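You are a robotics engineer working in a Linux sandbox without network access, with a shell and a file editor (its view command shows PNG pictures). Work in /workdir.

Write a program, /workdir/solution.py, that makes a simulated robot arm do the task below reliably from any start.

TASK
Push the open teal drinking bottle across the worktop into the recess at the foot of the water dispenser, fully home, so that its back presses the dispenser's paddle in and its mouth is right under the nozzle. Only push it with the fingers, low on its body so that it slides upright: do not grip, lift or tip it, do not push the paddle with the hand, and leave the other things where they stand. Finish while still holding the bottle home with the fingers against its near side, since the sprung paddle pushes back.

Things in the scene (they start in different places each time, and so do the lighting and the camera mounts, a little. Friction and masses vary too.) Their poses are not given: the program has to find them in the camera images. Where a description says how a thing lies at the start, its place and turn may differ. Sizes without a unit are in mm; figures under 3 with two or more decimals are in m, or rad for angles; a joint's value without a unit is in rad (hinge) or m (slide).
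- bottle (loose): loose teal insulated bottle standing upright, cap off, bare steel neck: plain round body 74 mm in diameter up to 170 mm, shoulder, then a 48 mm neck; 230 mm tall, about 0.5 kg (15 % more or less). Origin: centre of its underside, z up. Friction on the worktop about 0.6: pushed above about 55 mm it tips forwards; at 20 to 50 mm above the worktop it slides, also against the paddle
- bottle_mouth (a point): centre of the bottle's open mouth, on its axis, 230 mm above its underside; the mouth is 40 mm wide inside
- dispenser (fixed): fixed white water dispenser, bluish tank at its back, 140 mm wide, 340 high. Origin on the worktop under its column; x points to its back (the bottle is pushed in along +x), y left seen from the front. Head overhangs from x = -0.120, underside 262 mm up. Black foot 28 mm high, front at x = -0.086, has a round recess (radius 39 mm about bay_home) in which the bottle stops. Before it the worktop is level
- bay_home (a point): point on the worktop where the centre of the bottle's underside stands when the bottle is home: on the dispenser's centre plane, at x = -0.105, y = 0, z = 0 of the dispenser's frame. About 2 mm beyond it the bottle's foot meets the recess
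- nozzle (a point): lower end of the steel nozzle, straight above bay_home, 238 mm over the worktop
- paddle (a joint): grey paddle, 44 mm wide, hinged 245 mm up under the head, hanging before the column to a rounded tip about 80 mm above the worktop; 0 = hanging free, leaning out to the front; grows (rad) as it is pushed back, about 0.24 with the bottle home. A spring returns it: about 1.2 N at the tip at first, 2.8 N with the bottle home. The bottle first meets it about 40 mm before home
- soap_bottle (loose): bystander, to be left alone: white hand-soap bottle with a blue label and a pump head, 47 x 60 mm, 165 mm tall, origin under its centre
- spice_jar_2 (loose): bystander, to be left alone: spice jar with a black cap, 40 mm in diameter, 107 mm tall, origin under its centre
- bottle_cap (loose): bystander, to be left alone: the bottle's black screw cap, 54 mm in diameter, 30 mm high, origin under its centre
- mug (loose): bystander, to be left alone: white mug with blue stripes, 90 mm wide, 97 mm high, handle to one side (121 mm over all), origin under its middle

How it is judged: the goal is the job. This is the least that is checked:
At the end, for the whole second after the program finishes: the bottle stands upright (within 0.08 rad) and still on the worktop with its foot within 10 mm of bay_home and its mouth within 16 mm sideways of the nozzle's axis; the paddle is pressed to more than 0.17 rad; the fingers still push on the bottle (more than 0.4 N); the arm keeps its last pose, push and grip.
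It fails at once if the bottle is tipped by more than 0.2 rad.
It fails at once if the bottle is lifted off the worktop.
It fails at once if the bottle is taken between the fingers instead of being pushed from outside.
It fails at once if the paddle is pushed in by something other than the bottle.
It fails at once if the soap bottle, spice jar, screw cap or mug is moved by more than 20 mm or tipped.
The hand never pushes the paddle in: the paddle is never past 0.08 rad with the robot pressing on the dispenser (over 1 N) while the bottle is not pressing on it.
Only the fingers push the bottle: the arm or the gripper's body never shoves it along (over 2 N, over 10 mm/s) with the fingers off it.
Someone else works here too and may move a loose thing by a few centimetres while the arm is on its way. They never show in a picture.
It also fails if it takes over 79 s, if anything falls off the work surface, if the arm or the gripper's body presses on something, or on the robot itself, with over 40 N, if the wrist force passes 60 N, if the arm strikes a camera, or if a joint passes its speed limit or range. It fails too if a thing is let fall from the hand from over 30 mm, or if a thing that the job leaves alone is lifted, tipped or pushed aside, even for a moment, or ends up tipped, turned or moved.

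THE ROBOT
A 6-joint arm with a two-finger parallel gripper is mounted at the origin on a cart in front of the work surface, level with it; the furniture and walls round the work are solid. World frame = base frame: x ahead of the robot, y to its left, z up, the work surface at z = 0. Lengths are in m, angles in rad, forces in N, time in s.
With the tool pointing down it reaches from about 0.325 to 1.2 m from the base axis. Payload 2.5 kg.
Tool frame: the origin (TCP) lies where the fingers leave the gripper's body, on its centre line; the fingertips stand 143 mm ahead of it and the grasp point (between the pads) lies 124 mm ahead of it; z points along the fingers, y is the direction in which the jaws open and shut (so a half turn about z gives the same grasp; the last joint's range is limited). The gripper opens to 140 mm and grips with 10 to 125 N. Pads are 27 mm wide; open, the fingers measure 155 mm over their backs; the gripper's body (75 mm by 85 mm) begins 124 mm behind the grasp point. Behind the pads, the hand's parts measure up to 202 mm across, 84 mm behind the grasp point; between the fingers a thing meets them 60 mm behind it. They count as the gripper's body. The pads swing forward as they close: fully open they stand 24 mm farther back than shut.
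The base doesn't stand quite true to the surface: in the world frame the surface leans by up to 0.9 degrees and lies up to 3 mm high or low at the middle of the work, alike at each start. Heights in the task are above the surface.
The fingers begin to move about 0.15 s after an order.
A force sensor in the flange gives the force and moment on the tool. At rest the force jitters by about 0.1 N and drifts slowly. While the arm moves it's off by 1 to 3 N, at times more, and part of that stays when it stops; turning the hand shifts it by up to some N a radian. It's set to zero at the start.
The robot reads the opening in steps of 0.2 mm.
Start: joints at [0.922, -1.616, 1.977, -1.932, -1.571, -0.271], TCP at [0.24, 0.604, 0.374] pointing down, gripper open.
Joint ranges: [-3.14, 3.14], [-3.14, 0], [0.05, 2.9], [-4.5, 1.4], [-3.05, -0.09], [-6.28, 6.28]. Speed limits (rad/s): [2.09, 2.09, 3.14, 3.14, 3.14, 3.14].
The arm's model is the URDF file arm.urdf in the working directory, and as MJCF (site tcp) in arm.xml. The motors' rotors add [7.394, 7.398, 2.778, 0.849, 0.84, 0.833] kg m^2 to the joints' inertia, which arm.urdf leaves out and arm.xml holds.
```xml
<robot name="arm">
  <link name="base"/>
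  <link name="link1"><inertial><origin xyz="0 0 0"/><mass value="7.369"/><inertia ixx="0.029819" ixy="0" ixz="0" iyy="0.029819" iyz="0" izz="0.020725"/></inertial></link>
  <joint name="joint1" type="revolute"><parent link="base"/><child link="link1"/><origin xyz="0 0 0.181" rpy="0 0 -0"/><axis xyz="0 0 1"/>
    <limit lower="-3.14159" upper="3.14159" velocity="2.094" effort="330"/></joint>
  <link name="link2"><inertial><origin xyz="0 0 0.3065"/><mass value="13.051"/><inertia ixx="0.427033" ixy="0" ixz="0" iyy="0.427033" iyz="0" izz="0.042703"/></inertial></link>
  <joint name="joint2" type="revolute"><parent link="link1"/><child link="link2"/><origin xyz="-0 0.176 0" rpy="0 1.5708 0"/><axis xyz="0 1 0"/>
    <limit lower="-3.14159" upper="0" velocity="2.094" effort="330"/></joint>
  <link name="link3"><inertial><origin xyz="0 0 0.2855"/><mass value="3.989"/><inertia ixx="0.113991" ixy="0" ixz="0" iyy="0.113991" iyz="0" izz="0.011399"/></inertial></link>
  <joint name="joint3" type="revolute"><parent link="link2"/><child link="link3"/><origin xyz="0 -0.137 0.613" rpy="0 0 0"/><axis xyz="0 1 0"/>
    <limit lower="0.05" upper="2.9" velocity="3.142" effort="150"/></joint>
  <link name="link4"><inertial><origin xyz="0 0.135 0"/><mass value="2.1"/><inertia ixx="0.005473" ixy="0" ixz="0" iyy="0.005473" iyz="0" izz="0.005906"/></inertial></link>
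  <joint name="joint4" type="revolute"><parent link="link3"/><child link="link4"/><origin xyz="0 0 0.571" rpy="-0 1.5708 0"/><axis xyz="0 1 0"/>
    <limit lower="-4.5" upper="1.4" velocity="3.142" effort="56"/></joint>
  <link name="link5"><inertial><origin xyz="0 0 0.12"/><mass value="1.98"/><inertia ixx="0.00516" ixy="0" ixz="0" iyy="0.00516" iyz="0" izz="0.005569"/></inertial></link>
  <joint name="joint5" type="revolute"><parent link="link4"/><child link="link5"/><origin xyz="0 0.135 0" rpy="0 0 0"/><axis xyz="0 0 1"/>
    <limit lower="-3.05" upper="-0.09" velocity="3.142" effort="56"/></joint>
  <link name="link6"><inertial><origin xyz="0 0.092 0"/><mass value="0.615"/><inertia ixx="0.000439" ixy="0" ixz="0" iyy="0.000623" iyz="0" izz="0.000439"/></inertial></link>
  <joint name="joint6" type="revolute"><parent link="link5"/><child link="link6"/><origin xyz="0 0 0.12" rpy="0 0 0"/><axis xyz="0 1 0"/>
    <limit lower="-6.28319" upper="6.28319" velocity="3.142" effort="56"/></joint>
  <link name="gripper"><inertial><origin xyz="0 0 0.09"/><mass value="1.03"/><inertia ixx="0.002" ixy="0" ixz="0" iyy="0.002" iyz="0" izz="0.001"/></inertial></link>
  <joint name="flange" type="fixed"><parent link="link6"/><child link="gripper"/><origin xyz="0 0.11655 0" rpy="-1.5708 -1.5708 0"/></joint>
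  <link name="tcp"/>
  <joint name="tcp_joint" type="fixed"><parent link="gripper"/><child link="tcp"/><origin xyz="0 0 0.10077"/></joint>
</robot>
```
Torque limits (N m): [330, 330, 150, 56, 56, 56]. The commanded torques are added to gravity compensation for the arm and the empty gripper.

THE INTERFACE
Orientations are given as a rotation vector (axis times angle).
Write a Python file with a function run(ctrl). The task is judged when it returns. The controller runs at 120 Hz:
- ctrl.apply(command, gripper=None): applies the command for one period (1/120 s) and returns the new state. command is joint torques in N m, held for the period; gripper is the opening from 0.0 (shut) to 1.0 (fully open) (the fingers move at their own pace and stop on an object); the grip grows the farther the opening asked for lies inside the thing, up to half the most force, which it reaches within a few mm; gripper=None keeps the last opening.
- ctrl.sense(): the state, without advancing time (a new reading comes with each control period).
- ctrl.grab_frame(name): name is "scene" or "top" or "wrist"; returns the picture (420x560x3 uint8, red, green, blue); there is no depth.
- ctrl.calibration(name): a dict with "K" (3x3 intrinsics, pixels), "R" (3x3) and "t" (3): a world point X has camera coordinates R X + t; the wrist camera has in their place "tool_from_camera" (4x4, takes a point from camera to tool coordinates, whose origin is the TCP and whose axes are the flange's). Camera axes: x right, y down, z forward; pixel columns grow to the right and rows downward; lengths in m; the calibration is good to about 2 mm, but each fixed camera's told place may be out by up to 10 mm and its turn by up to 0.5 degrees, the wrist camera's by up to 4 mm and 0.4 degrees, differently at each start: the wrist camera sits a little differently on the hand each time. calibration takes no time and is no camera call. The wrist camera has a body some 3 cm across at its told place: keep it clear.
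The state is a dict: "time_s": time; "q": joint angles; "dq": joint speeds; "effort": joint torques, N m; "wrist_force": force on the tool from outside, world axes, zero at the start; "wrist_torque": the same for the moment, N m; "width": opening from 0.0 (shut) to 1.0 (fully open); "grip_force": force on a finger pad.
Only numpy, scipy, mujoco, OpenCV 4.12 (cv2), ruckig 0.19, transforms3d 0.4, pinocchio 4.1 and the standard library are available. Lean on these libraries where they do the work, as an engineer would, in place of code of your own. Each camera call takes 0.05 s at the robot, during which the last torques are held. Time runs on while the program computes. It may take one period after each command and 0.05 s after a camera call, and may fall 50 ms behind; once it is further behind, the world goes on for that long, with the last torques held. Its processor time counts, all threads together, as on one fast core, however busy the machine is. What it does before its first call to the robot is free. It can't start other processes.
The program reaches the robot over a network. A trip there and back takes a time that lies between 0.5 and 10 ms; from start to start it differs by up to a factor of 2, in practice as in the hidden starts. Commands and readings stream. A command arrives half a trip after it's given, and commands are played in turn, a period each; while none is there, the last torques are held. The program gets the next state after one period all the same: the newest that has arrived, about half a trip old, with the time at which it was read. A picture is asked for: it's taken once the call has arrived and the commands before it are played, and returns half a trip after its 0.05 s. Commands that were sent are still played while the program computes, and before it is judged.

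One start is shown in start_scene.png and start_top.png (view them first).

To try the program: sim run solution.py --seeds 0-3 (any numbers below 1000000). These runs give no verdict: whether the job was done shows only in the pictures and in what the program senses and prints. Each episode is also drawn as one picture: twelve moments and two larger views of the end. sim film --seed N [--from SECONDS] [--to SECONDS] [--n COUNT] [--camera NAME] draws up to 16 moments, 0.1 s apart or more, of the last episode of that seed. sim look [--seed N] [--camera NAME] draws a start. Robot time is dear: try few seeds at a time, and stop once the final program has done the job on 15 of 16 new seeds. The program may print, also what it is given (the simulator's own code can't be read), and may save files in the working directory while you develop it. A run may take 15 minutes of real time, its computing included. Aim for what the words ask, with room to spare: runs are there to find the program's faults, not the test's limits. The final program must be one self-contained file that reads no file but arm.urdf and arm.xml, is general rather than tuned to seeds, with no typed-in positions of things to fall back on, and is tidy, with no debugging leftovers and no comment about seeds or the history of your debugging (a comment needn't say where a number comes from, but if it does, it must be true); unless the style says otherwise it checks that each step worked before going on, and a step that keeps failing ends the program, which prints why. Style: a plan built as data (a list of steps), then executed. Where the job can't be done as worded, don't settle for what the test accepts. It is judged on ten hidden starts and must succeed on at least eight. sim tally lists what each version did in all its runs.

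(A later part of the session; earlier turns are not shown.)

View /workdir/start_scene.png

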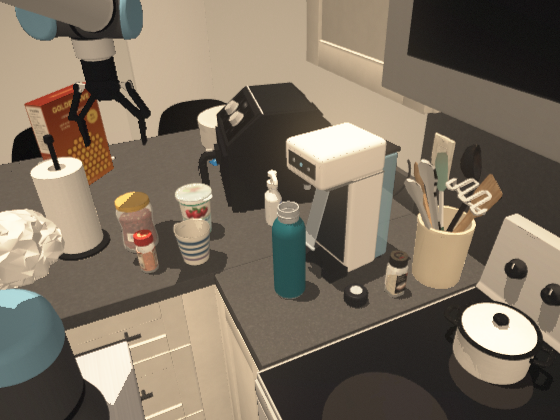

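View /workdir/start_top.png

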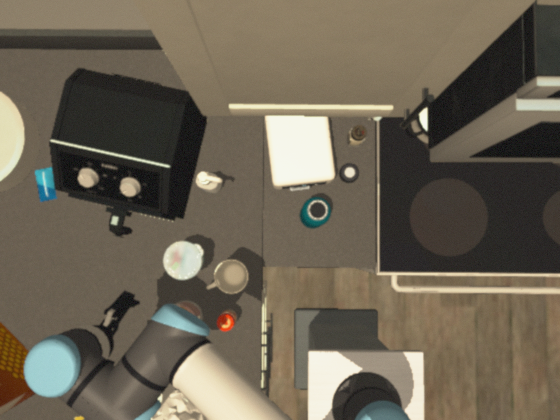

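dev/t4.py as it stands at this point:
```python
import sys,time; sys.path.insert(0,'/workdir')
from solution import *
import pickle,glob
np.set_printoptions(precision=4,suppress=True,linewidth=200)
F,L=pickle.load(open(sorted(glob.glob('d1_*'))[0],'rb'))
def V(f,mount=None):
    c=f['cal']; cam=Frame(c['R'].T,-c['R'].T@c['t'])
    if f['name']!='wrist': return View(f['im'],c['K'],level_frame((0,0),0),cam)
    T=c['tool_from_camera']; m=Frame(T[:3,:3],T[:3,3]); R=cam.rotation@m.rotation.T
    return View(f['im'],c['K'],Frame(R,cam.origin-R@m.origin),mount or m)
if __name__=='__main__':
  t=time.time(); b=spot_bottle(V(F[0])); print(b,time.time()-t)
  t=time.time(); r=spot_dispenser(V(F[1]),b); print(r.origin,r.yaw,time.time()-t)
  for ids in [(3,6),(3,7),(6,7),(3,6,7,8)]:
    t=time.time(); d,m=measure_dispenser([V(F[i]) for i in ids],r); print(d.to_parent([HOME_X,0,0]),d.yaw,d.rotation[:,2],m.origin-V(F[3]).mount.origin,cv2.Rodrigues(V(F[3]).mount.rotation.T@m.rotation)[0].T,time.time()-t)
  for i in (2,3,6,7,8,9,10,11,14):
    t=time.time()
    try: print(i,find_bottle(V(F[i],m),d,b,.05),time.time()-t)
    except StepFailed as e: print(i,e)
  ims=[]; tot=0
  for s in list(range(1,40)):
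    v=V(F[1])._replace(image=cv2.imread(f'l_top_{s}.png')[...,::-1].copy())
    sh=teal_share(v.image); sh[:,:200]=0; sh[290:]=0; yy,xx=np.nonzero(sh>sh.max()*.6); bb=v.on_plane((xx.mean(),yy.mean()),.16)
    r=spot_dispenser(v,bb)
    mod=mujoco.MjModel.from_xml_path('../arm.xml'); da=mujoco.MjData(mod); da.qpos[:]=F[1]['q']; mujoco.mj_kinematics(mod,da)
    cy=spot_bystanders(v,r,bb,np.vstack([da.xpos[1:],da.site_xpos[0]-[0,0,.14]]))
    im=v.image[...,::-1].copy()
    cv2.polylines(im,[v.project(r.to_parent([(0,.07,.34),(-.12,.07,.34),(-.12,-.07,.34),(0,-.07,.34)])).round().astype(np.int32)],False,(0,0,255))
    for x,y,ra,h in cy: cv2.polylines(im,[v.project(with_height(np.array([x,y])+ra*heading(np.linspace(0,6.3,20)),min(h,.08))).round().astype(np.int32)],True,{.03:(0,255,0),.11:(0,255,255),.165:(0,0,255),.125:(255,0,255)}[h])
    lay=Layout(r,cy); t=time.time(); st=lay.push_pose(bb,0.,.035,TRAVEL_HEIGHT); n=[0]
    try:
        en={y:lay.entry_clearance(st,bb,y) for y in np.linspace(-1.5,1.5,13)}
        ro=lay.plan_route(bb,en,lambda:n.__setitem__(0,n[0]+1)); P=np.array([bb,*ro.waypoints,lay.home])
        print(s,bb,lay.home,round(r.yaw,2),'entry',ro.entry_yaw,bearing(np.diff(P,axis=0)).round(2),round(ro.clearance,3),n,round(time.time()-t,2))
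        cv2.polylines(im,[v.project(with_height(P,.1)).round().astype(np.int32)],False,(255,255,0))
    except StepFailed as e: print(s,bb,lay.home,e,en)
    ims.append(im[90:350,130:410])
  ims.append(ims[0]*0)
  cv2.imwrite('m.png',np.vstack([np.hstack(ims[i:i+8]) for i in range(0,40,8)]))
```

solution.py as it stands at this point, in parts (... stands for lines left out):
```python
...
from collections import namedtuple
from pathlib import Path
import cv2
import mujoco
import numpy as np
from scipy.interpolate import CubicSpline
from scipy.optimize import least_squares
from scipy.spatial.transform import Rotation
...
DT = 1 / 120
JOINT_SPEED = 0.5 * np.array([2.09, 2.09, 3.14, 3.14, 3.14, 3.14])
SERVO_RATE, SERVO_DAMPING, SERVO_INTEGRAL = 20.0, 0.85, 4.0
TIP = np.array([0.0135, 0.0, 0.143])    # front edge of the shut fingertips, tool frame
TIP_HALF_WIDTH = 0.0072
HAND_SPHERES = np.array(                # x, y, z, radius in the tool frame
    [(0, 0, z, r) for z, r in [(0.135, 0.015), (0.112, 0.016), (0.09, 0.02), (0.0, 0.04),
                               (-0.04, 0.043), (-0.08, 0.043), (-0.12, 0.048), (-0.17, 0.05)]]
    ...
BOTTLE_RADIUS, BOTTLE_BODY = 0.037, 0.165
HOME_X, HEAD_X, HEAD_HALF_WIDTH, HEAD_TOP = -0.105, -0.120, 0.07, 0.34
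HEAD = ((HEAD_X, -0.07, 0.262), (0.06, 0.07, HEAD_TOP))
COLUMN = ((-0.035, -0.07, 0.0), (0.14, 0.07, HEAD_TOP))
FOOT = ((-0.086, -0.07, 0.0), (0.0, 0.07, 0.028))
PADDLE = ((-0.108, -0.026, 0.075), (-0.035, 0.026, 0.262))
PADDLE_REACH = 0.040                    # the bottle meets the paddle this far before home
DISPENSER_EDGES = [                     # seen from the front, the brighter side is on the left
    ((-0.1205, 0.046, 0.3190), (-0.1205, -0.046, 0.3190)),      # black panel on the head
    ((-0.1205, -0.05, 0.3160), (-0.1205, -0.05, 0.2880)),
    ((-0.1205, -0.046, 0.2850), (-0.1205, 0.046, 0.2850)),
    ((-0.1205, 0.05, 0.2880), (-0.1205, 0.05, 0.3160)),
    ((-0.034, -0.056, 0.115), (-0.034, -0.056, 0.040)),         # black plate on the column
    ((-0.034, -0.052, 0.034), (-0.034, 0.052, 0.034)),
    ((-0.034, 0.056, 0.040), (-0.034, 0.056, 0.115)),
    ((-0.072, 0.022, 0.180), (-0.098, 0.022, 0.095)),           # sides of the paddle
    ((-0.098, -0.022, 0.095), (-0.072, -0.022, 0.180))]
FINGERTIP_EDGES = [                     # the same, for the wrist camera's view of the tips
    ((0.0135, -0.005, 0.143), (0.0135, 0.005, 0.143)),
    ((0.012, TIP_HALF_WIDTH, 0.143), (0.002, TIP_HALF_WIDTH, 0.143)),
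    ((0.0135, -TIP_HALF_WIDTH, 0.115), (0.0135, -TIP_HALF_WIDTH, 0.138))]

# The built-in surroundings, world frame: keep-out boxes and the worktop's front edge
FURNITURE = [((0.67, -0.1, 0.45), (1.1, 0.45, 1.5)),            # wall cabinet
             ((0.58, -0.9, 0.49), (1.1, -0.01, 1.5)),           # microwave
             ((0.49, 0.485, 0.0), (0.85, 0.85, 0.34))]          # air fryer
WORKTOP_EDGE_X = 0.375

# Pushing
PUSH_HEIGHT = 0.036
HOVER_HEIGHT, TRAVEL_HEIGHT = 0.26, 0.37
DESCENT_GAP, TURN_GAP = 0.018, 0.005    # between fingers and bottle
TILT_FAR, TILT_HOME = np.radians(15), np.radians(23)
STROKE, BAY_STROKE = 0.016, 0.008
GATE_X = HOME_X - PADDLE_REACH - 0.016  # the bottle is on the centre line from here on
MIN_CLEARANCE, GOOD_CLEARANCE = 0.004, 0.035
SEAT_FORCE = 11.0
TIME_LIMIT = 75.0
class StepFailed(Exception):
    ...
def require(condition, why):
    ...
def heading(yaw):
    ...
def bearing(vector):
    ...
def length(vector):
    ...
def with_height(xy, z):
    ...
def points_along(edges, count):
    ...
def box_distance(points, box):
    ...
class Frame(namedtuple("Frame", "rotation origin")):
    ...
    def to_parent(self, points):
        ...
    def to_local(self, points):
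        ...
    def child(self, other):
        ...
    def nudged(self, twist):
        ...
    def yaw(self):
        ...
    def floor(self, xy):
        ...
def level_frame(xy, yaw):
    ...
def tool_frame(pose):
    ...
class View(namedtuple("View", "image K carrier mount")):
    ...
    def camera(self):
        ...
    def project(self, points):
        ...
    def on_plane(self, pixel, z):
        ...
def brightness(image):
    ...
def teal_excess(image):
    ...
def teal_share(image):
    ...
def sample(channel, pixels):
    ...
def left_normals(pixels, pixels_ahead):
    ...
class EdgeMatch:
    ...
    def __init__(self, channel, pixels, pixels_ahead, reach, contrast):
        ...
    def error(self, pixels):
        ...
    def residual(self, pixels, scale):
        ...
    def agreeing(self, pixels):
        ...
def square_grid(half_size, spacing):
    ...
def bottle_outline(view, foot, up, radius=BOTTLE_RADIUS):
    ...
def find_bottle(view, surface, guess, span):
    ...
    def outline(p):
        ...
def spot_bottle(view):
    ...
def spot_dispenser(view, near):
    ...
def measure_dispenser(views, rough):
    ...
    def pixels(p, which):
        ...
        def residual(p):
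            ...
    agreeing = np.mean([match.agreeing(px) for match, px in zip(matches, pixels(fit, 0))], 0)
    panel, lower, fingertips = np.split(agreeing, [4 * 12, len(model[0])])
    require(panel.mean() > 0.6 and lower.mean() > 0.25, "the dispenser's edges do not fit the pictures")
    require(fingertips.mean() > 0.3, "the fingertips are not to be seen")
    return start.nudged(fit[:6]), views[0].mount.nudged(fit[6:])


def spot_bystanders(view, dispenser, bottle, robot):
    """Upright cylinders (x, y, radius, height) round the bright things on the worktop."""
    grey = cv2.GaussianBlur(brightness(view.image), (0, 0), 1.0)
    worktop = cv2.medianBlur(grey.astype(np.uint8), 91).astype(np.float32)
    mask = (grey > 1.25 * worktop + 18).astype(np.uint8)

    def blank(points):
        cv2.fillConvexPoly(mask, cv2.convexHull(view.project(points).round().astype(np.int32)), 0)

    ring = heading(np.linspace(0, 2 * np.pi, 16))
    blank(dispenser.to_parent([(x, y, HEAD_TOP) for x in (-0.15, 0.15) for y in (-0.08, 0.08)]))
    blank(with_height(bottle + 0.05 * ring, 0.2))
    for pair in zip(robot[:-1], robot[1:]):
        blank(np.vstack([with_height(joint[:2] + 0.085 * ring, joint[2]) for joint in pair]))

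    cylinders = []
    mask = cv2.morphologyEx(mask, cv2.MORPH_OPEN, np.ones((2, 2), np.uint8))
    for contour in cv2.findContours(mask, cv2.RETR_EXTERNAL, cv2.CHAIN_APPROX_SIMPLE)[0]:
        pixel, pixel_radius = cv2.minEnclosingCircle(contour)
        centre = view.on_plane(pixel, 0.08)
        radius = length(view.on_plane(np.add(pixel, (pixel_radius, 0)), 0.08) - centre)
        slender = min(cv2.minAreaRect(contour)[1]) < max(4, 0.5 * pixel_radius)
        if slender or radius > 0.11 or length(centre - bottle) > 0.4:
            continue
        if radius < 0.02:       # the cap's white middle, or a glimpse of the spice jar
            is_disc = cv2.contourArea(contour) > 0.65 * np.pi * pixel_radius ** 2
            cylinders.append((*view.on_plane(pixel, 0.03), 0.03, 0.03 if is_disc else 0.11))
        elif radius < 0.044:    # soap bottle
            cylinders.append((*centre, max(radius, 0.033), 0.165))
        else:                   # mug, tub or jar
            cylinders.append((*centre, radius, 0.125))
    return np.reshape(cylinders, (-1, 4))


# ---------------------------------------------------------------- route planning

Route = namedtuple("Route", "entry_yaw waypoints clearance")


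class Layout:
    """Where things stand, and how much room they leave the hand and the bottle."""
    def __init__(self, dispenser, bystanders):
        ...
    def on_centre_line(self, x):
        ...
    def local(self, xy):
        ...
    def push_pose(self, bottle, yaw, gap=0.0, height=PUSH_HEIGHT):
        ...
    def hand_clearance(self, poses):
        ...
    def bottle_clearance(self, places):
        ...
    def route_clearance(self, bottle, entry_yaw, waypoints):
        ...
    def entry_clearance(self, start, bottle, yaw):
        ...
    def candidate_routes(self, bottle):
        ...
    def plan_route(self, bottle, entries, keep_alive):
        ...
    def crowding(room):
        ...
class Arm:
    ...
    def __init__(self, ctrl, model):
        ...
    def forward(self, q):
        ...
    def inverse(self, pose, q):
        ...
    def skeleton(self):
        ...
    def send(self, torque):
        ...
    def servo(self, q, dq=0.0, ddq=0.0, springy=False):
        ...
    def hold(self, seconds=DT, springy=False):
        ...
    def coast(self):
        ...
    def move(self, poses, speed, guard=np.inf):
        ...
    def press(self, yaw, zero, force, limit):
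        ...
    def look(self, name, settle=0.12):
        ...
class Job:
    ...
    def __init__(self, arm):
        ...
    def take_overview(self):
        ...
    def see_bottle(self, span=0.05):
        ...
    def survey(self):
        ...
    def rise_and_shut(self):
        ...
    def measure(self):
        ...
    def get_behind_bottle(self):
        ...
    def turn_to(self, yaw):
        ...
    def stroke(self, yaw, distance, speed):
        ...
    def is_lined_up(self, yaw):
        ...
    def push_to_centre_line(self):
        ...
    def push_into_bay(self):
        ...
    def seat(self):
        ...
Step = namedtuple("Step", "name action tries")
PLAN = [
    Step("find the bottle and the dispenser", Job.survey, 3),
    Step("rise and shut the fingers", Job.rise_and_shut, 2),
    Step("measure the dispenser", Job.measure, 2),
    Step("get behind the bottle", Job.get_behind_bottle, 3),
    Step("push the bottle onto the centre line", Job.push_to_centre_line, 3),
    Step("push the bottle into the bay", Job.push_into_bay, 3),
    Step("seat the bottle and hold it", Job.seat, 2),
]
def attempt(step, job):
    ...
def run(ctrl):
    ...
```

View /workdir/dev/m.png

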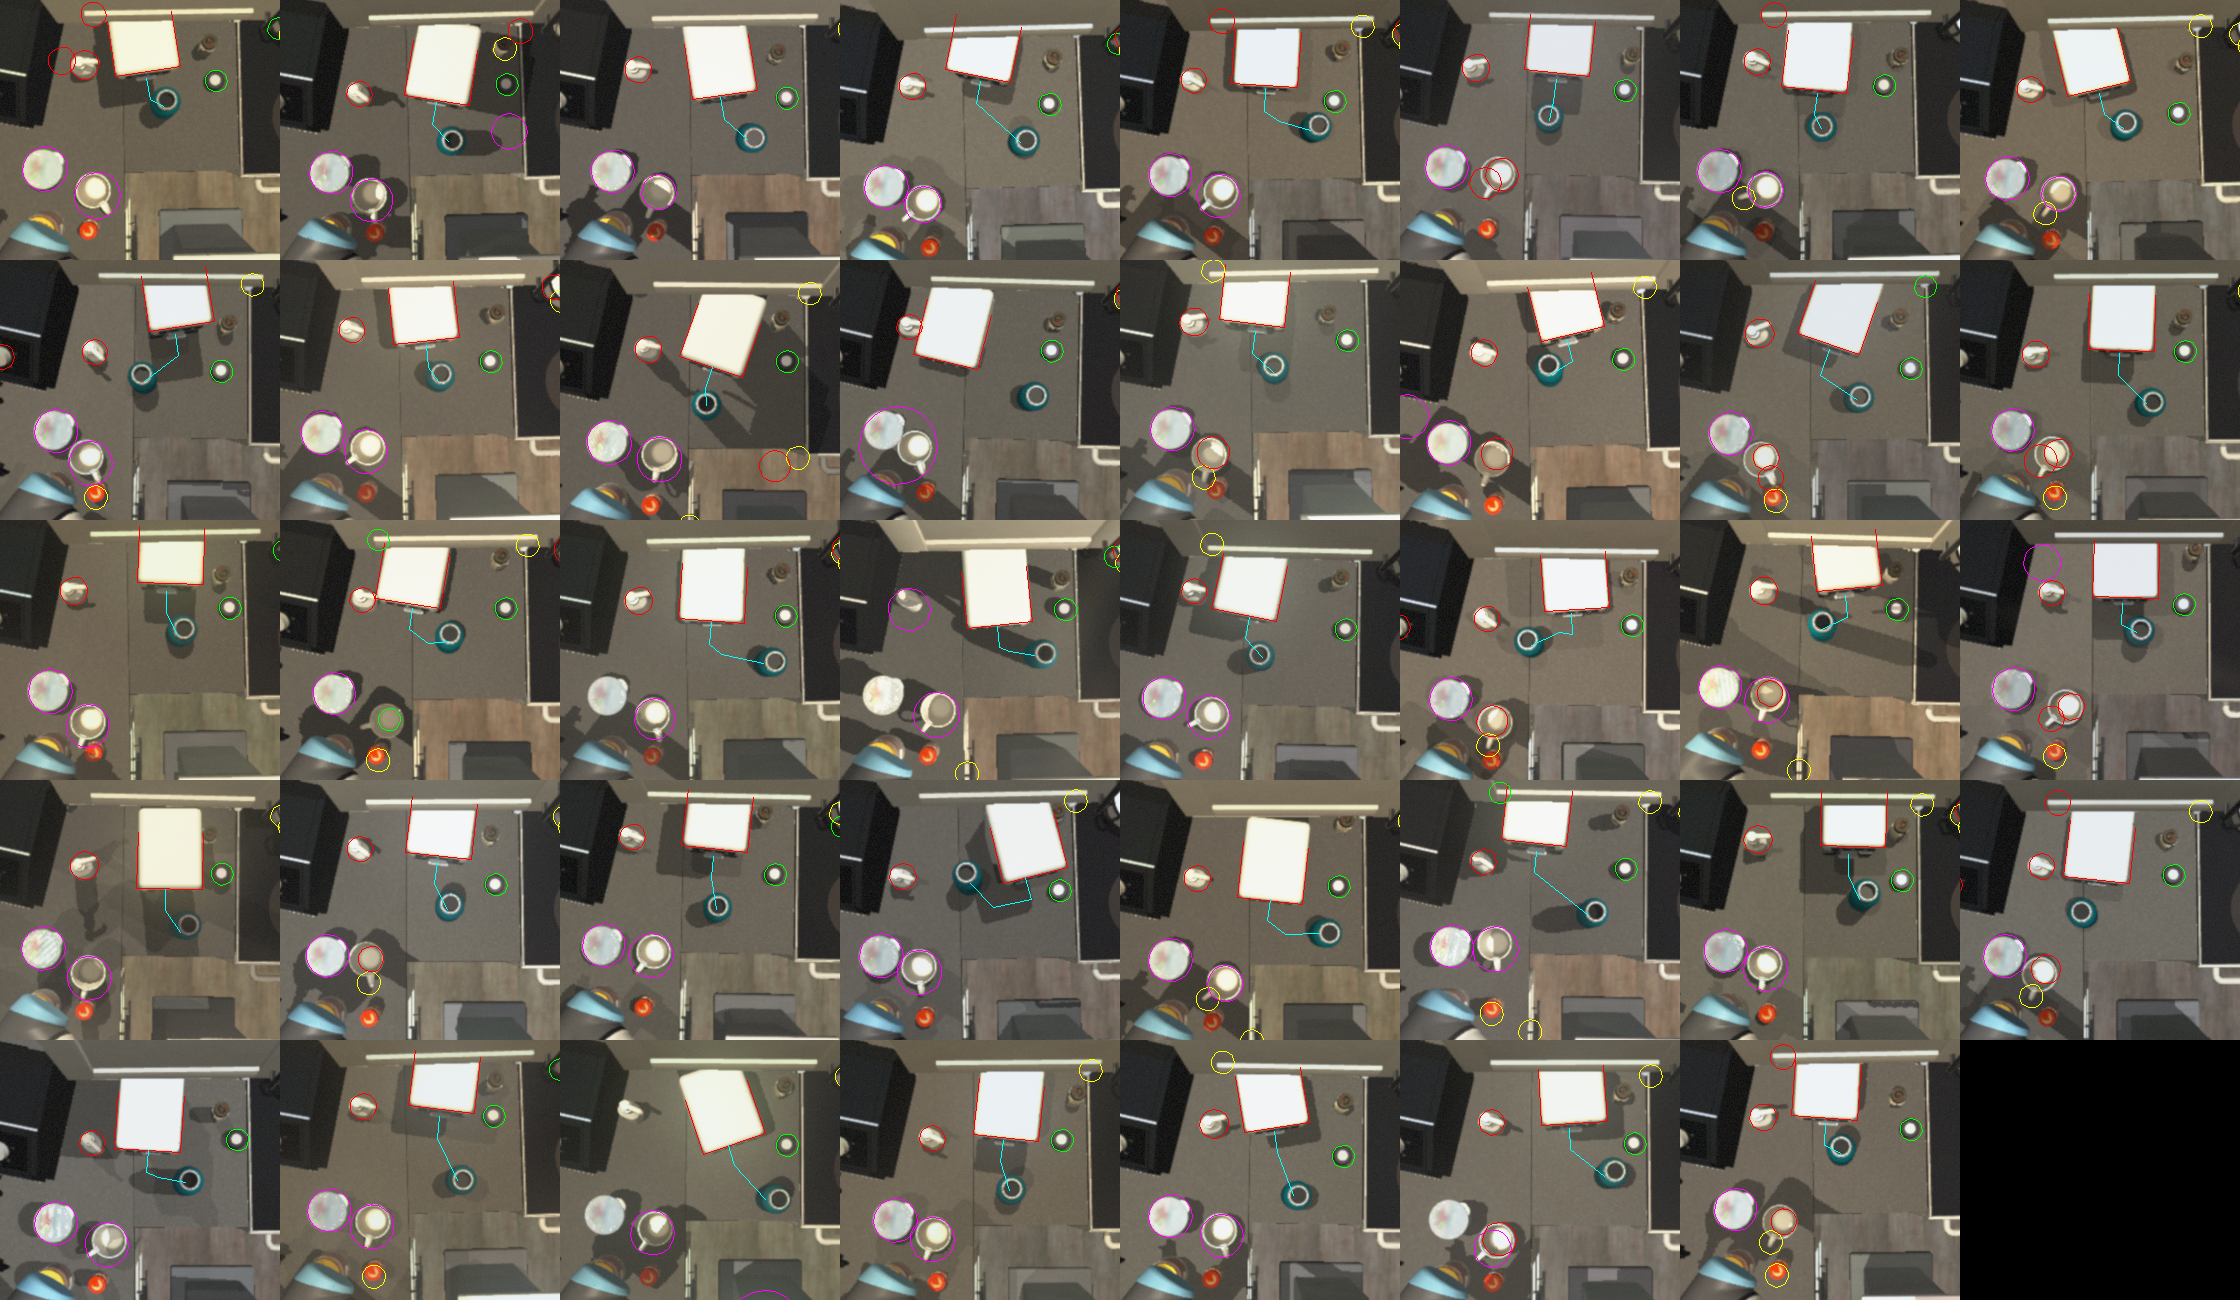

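```bash
cd /workdir; python - <<'E'
import re
s=open('solution.py').read()
a=s.index('def spot_bystanders'); b=s.index('# ---------------------------------------------------------------- route planning')
s=s[:a]+'''def spot_bystanders(view, dispenser, bottle):
    """Upright cylinders (x, y, radius, height) round the things seen from above."""
    cell, ring = 0.003, heading(np.linspace(0, 2 * np.pi, 16, endpoint=False))
    places = bottle + square_grid(0.33, cell)
    light = cv2.GaussianBlur(np.log(brightness(view.image) + 15), (0, 0), 0.7)
    local = dispenser.to_local(with_height(places, 0.0))[..., :2]
    free = (length(places - bottle) > 0.055) & (box_distance(local, COLUMN) > 0.01)

    cylinders = []
    for thing in BYSTANDERS:
        plan = sample(light, view.project(with_height(places, thing.mark_height)))

        def shifted(offset):
            shift = np.float32([[1, 0, -offset[1] / cell], [0, 1, -offset[0] / cell]])
            return cv2.warpAffine(plan, shift, plan.shape, borderValue=np.nan)

        contrast = np.nan_to_num([shifted(thing.bright * d) - shifted(thing.dark * d) for d in ring])
        score = np.partition(contrast, thing.gaps, axis=0)[thing.gaps]
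        for _ in range(thing.count):
            peak = np.unravel_index((score * free).argmax(), score.shape)
            if score[peak] < thing.contrast:
                break
            cylinders.append((*places[peak], thing.radius, thing.height))
            free &= length(places - places[peak]) > thing.radius + 0.015
    return np.reshape(cylinders, (-1, 4))


'''+s[b:]
s=s.replace('''# The built-in''','''# Bystanders show from above as a mark that is brighter at one radius than at a larger
# one, in all of 16 directions but for a few gaps.
Bystander = namedtuple("Bystander", "name count radius height mark_height bright dark gaps contrast")
BYSTANDERS = [Bystander("mug or tub", 3, 0.048, 0.11, 0.10, 0.042, 0.054, 3, 0.15),
              Bystander("screw cap", 1, 0.028, 0.03, 0.03, 0.008, 0.021, 1, 0.30),
              Bystander("soap bottle", 1, 0.032, 0.165, 0.11, 0.012, 0.042, 4, 0.25)]

# The built-in''')
open('solution.py','w').write(s)
s=open('dev/t4.py').read()
s=s.replace("cy=spot_bystanders(v,r,bb,np.vstack([da.xpos[1:],da.site_xpos[0]-[0,0,.14]]))","t=time.time(); cy=spot_bystanders(v,r,bb); tb=time.time()-t").replace("print(s,bb,lay.home,e,en)","print(s,bb,lay.home,e,cy)").replace("n,round(time","n,round(tb,2),round(time").replace("min(h,.08)","min(h,.11)")
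open('dev/t4.py','w').write(s)
E
cd dev; python t4.py | tail -n +16
```

View /workdir/dev/m.png

```text
1 [0.5461 0.1953] [0.621  0.2362] 0.13 entry 1.0 [1.05 0.13] 0.031 [1] 0.05 0.02
2 [0.4559 0.1831] [0.5577 0.2135] -0.17 entry 0.75 [ 0.71 -0.17] 0.031 [1] 0.05 0.02
3 [0.4619 0.1359] [0.5698 0.2009] 0.13 entry 0.75 [0.83 0.13] 0.031 [1] 0.05 0.02
4 [0.4534 0.1537] [0.612  0.2524] -0.22 entry 0.75 [ 0.82 -0.22] 0.031 [1] 0.05 0.02
5 [0.4832 0.1274] [0.5911 0.24  ] -0.09 entry 1.25 [ 1.25  0.98 -0.09] 0.03 [5] 0.05 0.02
6 [0.5117 0.2323] [0.6166 0.2123] -0.13 entry -0.25 [-0.25 -0.13] 0.031 [2] 0.05 0.02
7 [0.4924 0.2518] [0.5823 0.2618] -0.13 entry 0.5 [ 0.47 -0.13] 0.031 [1] 0.05 0.02
8 [0.4904 0.1967] [0.583  0.2569] 0.22 entry 1.0 [0.9  0.22] 0.031 [1] 0.05 0.02
9 [0.5098 0.2453] [0.6296 0.1633] 0.13 entry -1.0 [-0.95  0.13] 0.031 [1] 0.05 0.02
10 [0.5085 0.2074] [0.6015 0.2387] 0.09 entry 0.5 [0.62 0.09] 0.031 [1] 0.05 0.02
11 [0.4465 0.2411] [0.5446 0.224 ] -0.35 entry 0.0 [ 0.04 -0.35] 0.031 [1] 0.05 0.02
12 [0.4643 0.1331] [0.5568 0.3212] -0.26 entry 1.5 [ 1.72  0.8  -0.26] 0.03 [51] 0.05 0.07
13 [0.5334 0.2201] [0.6383 0.2662] -0.13 entry 0.75 [ 0.82 -0.13] 0.031 [1] 0.05 0.02
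14 [0.5245 0.2318] [0.6141 0.184 ] 0.22 entry -1.0 [-1.04  0.22] 0.031 [1] 0.05 0.02
15 [0.4616 0.1622] [0.5927 0.2291] -0.35 entry 1.0 [ 0.96 -0.35] 0.026 [5] 0.05 0.02
16 [0.4509 0.1374] [0.5799 0.2058] -0.04 entry 0.75 [ 0.77 -0.04] 0.031 [1] 0.05 0.02
17 [0.5266 0.1585] [0.6376 0.1849] -0.04 entry 0.5 [ 0.48 -0.04] 0.031 [1] 0.06 0.02
18 [0.5096 0.1838] [0.5964 0.2742] -0.17 entry 1.25 [ 1.65  0.95 -0.17] 0.018 [35] 0.05 0.05
19 [0.4495 0.0929] [0.5575 0.2266] -0.09 entry 1.25 [ 1.34  0.84 -0.09] 0.029 [9] 0.05 0.03
20 [0.4704 0.1169] [0.5483 0.2112] 0.09 entry 1.5 [1.4  1.15 0.09] 0.026 [5] 0.05 0.02
21 [0.4676 0.2496] [0.5723 0.2824] -0.22 entry 0.75 [ 0.73 -0.22] 0.031 [1] 0.05 0.02
22 [0.5    0.2779] [0.581  0.1735] 0.04 entry -1.0 [-1.21 -1.4   0.04] 0.015 [36] 0.05 0.06
23 [0.5396 0.2508] [0.6265 0.1891] 0.09 entry -1.0 [-1.13  0.09] 0.031 [1] 0.05 0.02
24 [0.53  0.161] [0.608  0.1964] -0.04 entry 1.0 [ 1.04 -0.04] 0.028 [1] 0.05 0.02
25 [0.4291 0.1537] [0.5401 0.1891] -0.04 entry 0.5 [ 0.6  -0.04] 0.031 [1] 0.05 0.02
26 [0.4879 0.1845] [0.6108 0.2095] -0.13 entry 0.5 [ 0.45 -0.13] 0.031 [1] 0.05 0.02
27 [0.4884 0.2141] [0.6263 0.2182] -0.13 entry 0.25 [ 0.14 -0.13] 0.031 [1] 0.06 0.02
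28 [0.5561 0.2803] [0.5678 0.1366] 0.22 entry -0.75 [-2.39 -1.38  0.22] 0.008 [169] 0.05 0.21
29 [0.4256 0.1054] [0.5155 0.2295] -0.13 entry 1.5 [ 1.6   0.89 -0.13] 0.024 [28] 0.05 0.04
30 [0.4716 0.1321] [0.6395 0.2622] -0.13 entry 1.0 [ 0.89 -0.13] 0.031 [1] 0.05 0.02
31 [0.5135 0.153 ] [0.6305 0.1794] -0.04 entry 0.5 [ 0.44 -0.04] 0.031 [1] 0.06 0.02
32 [0.4763 0.2953] [0.5602 0.2573] -0.13 entry -0.75 [-0.82 -0.13] 0.031 [1] 0.05 0.02
33 [0.4535 0.1401] [0.5374 0.2347] -0.09 entry 1.25 [ 1.37  1.13 -0.09] 0.018 [21] 0.05 0.04
34 [0.4601 0.1599] [0.625  0.2029] -0.13 entry 0.5 [ 0.43 -0.13] 0.031 [1] 0.05 0.02
35 [0.41   0.0886] [0.5503 0.1831] 0.31 entry 0.75 [0.73 0.31] 0.013 [34] 0.05 0.05
36 [0.4342 0.1822] [0.5631 0.1952] -0.13 entry 0.25 [ 0.27 -0.13] 0.031 [1] 0.06 0.02
37 [0.4218 0.171 ] [0.5867 0.2179] 0.13 entry 0.25 [0.35 0.13] 0.025 [5] 0.06 0.02
38 [0.4684 0.0912] [0.5944 0.1788] 0.04 entry 1.0 [0.88 0.04] 0.031 [1] 0.05 0.02
39 [0.5294 0.2022] [0.6073 0.2399] -0.09 entry 1.0 [ 1.09 -0.09] 0.022 [2] 0.05 0.02
```

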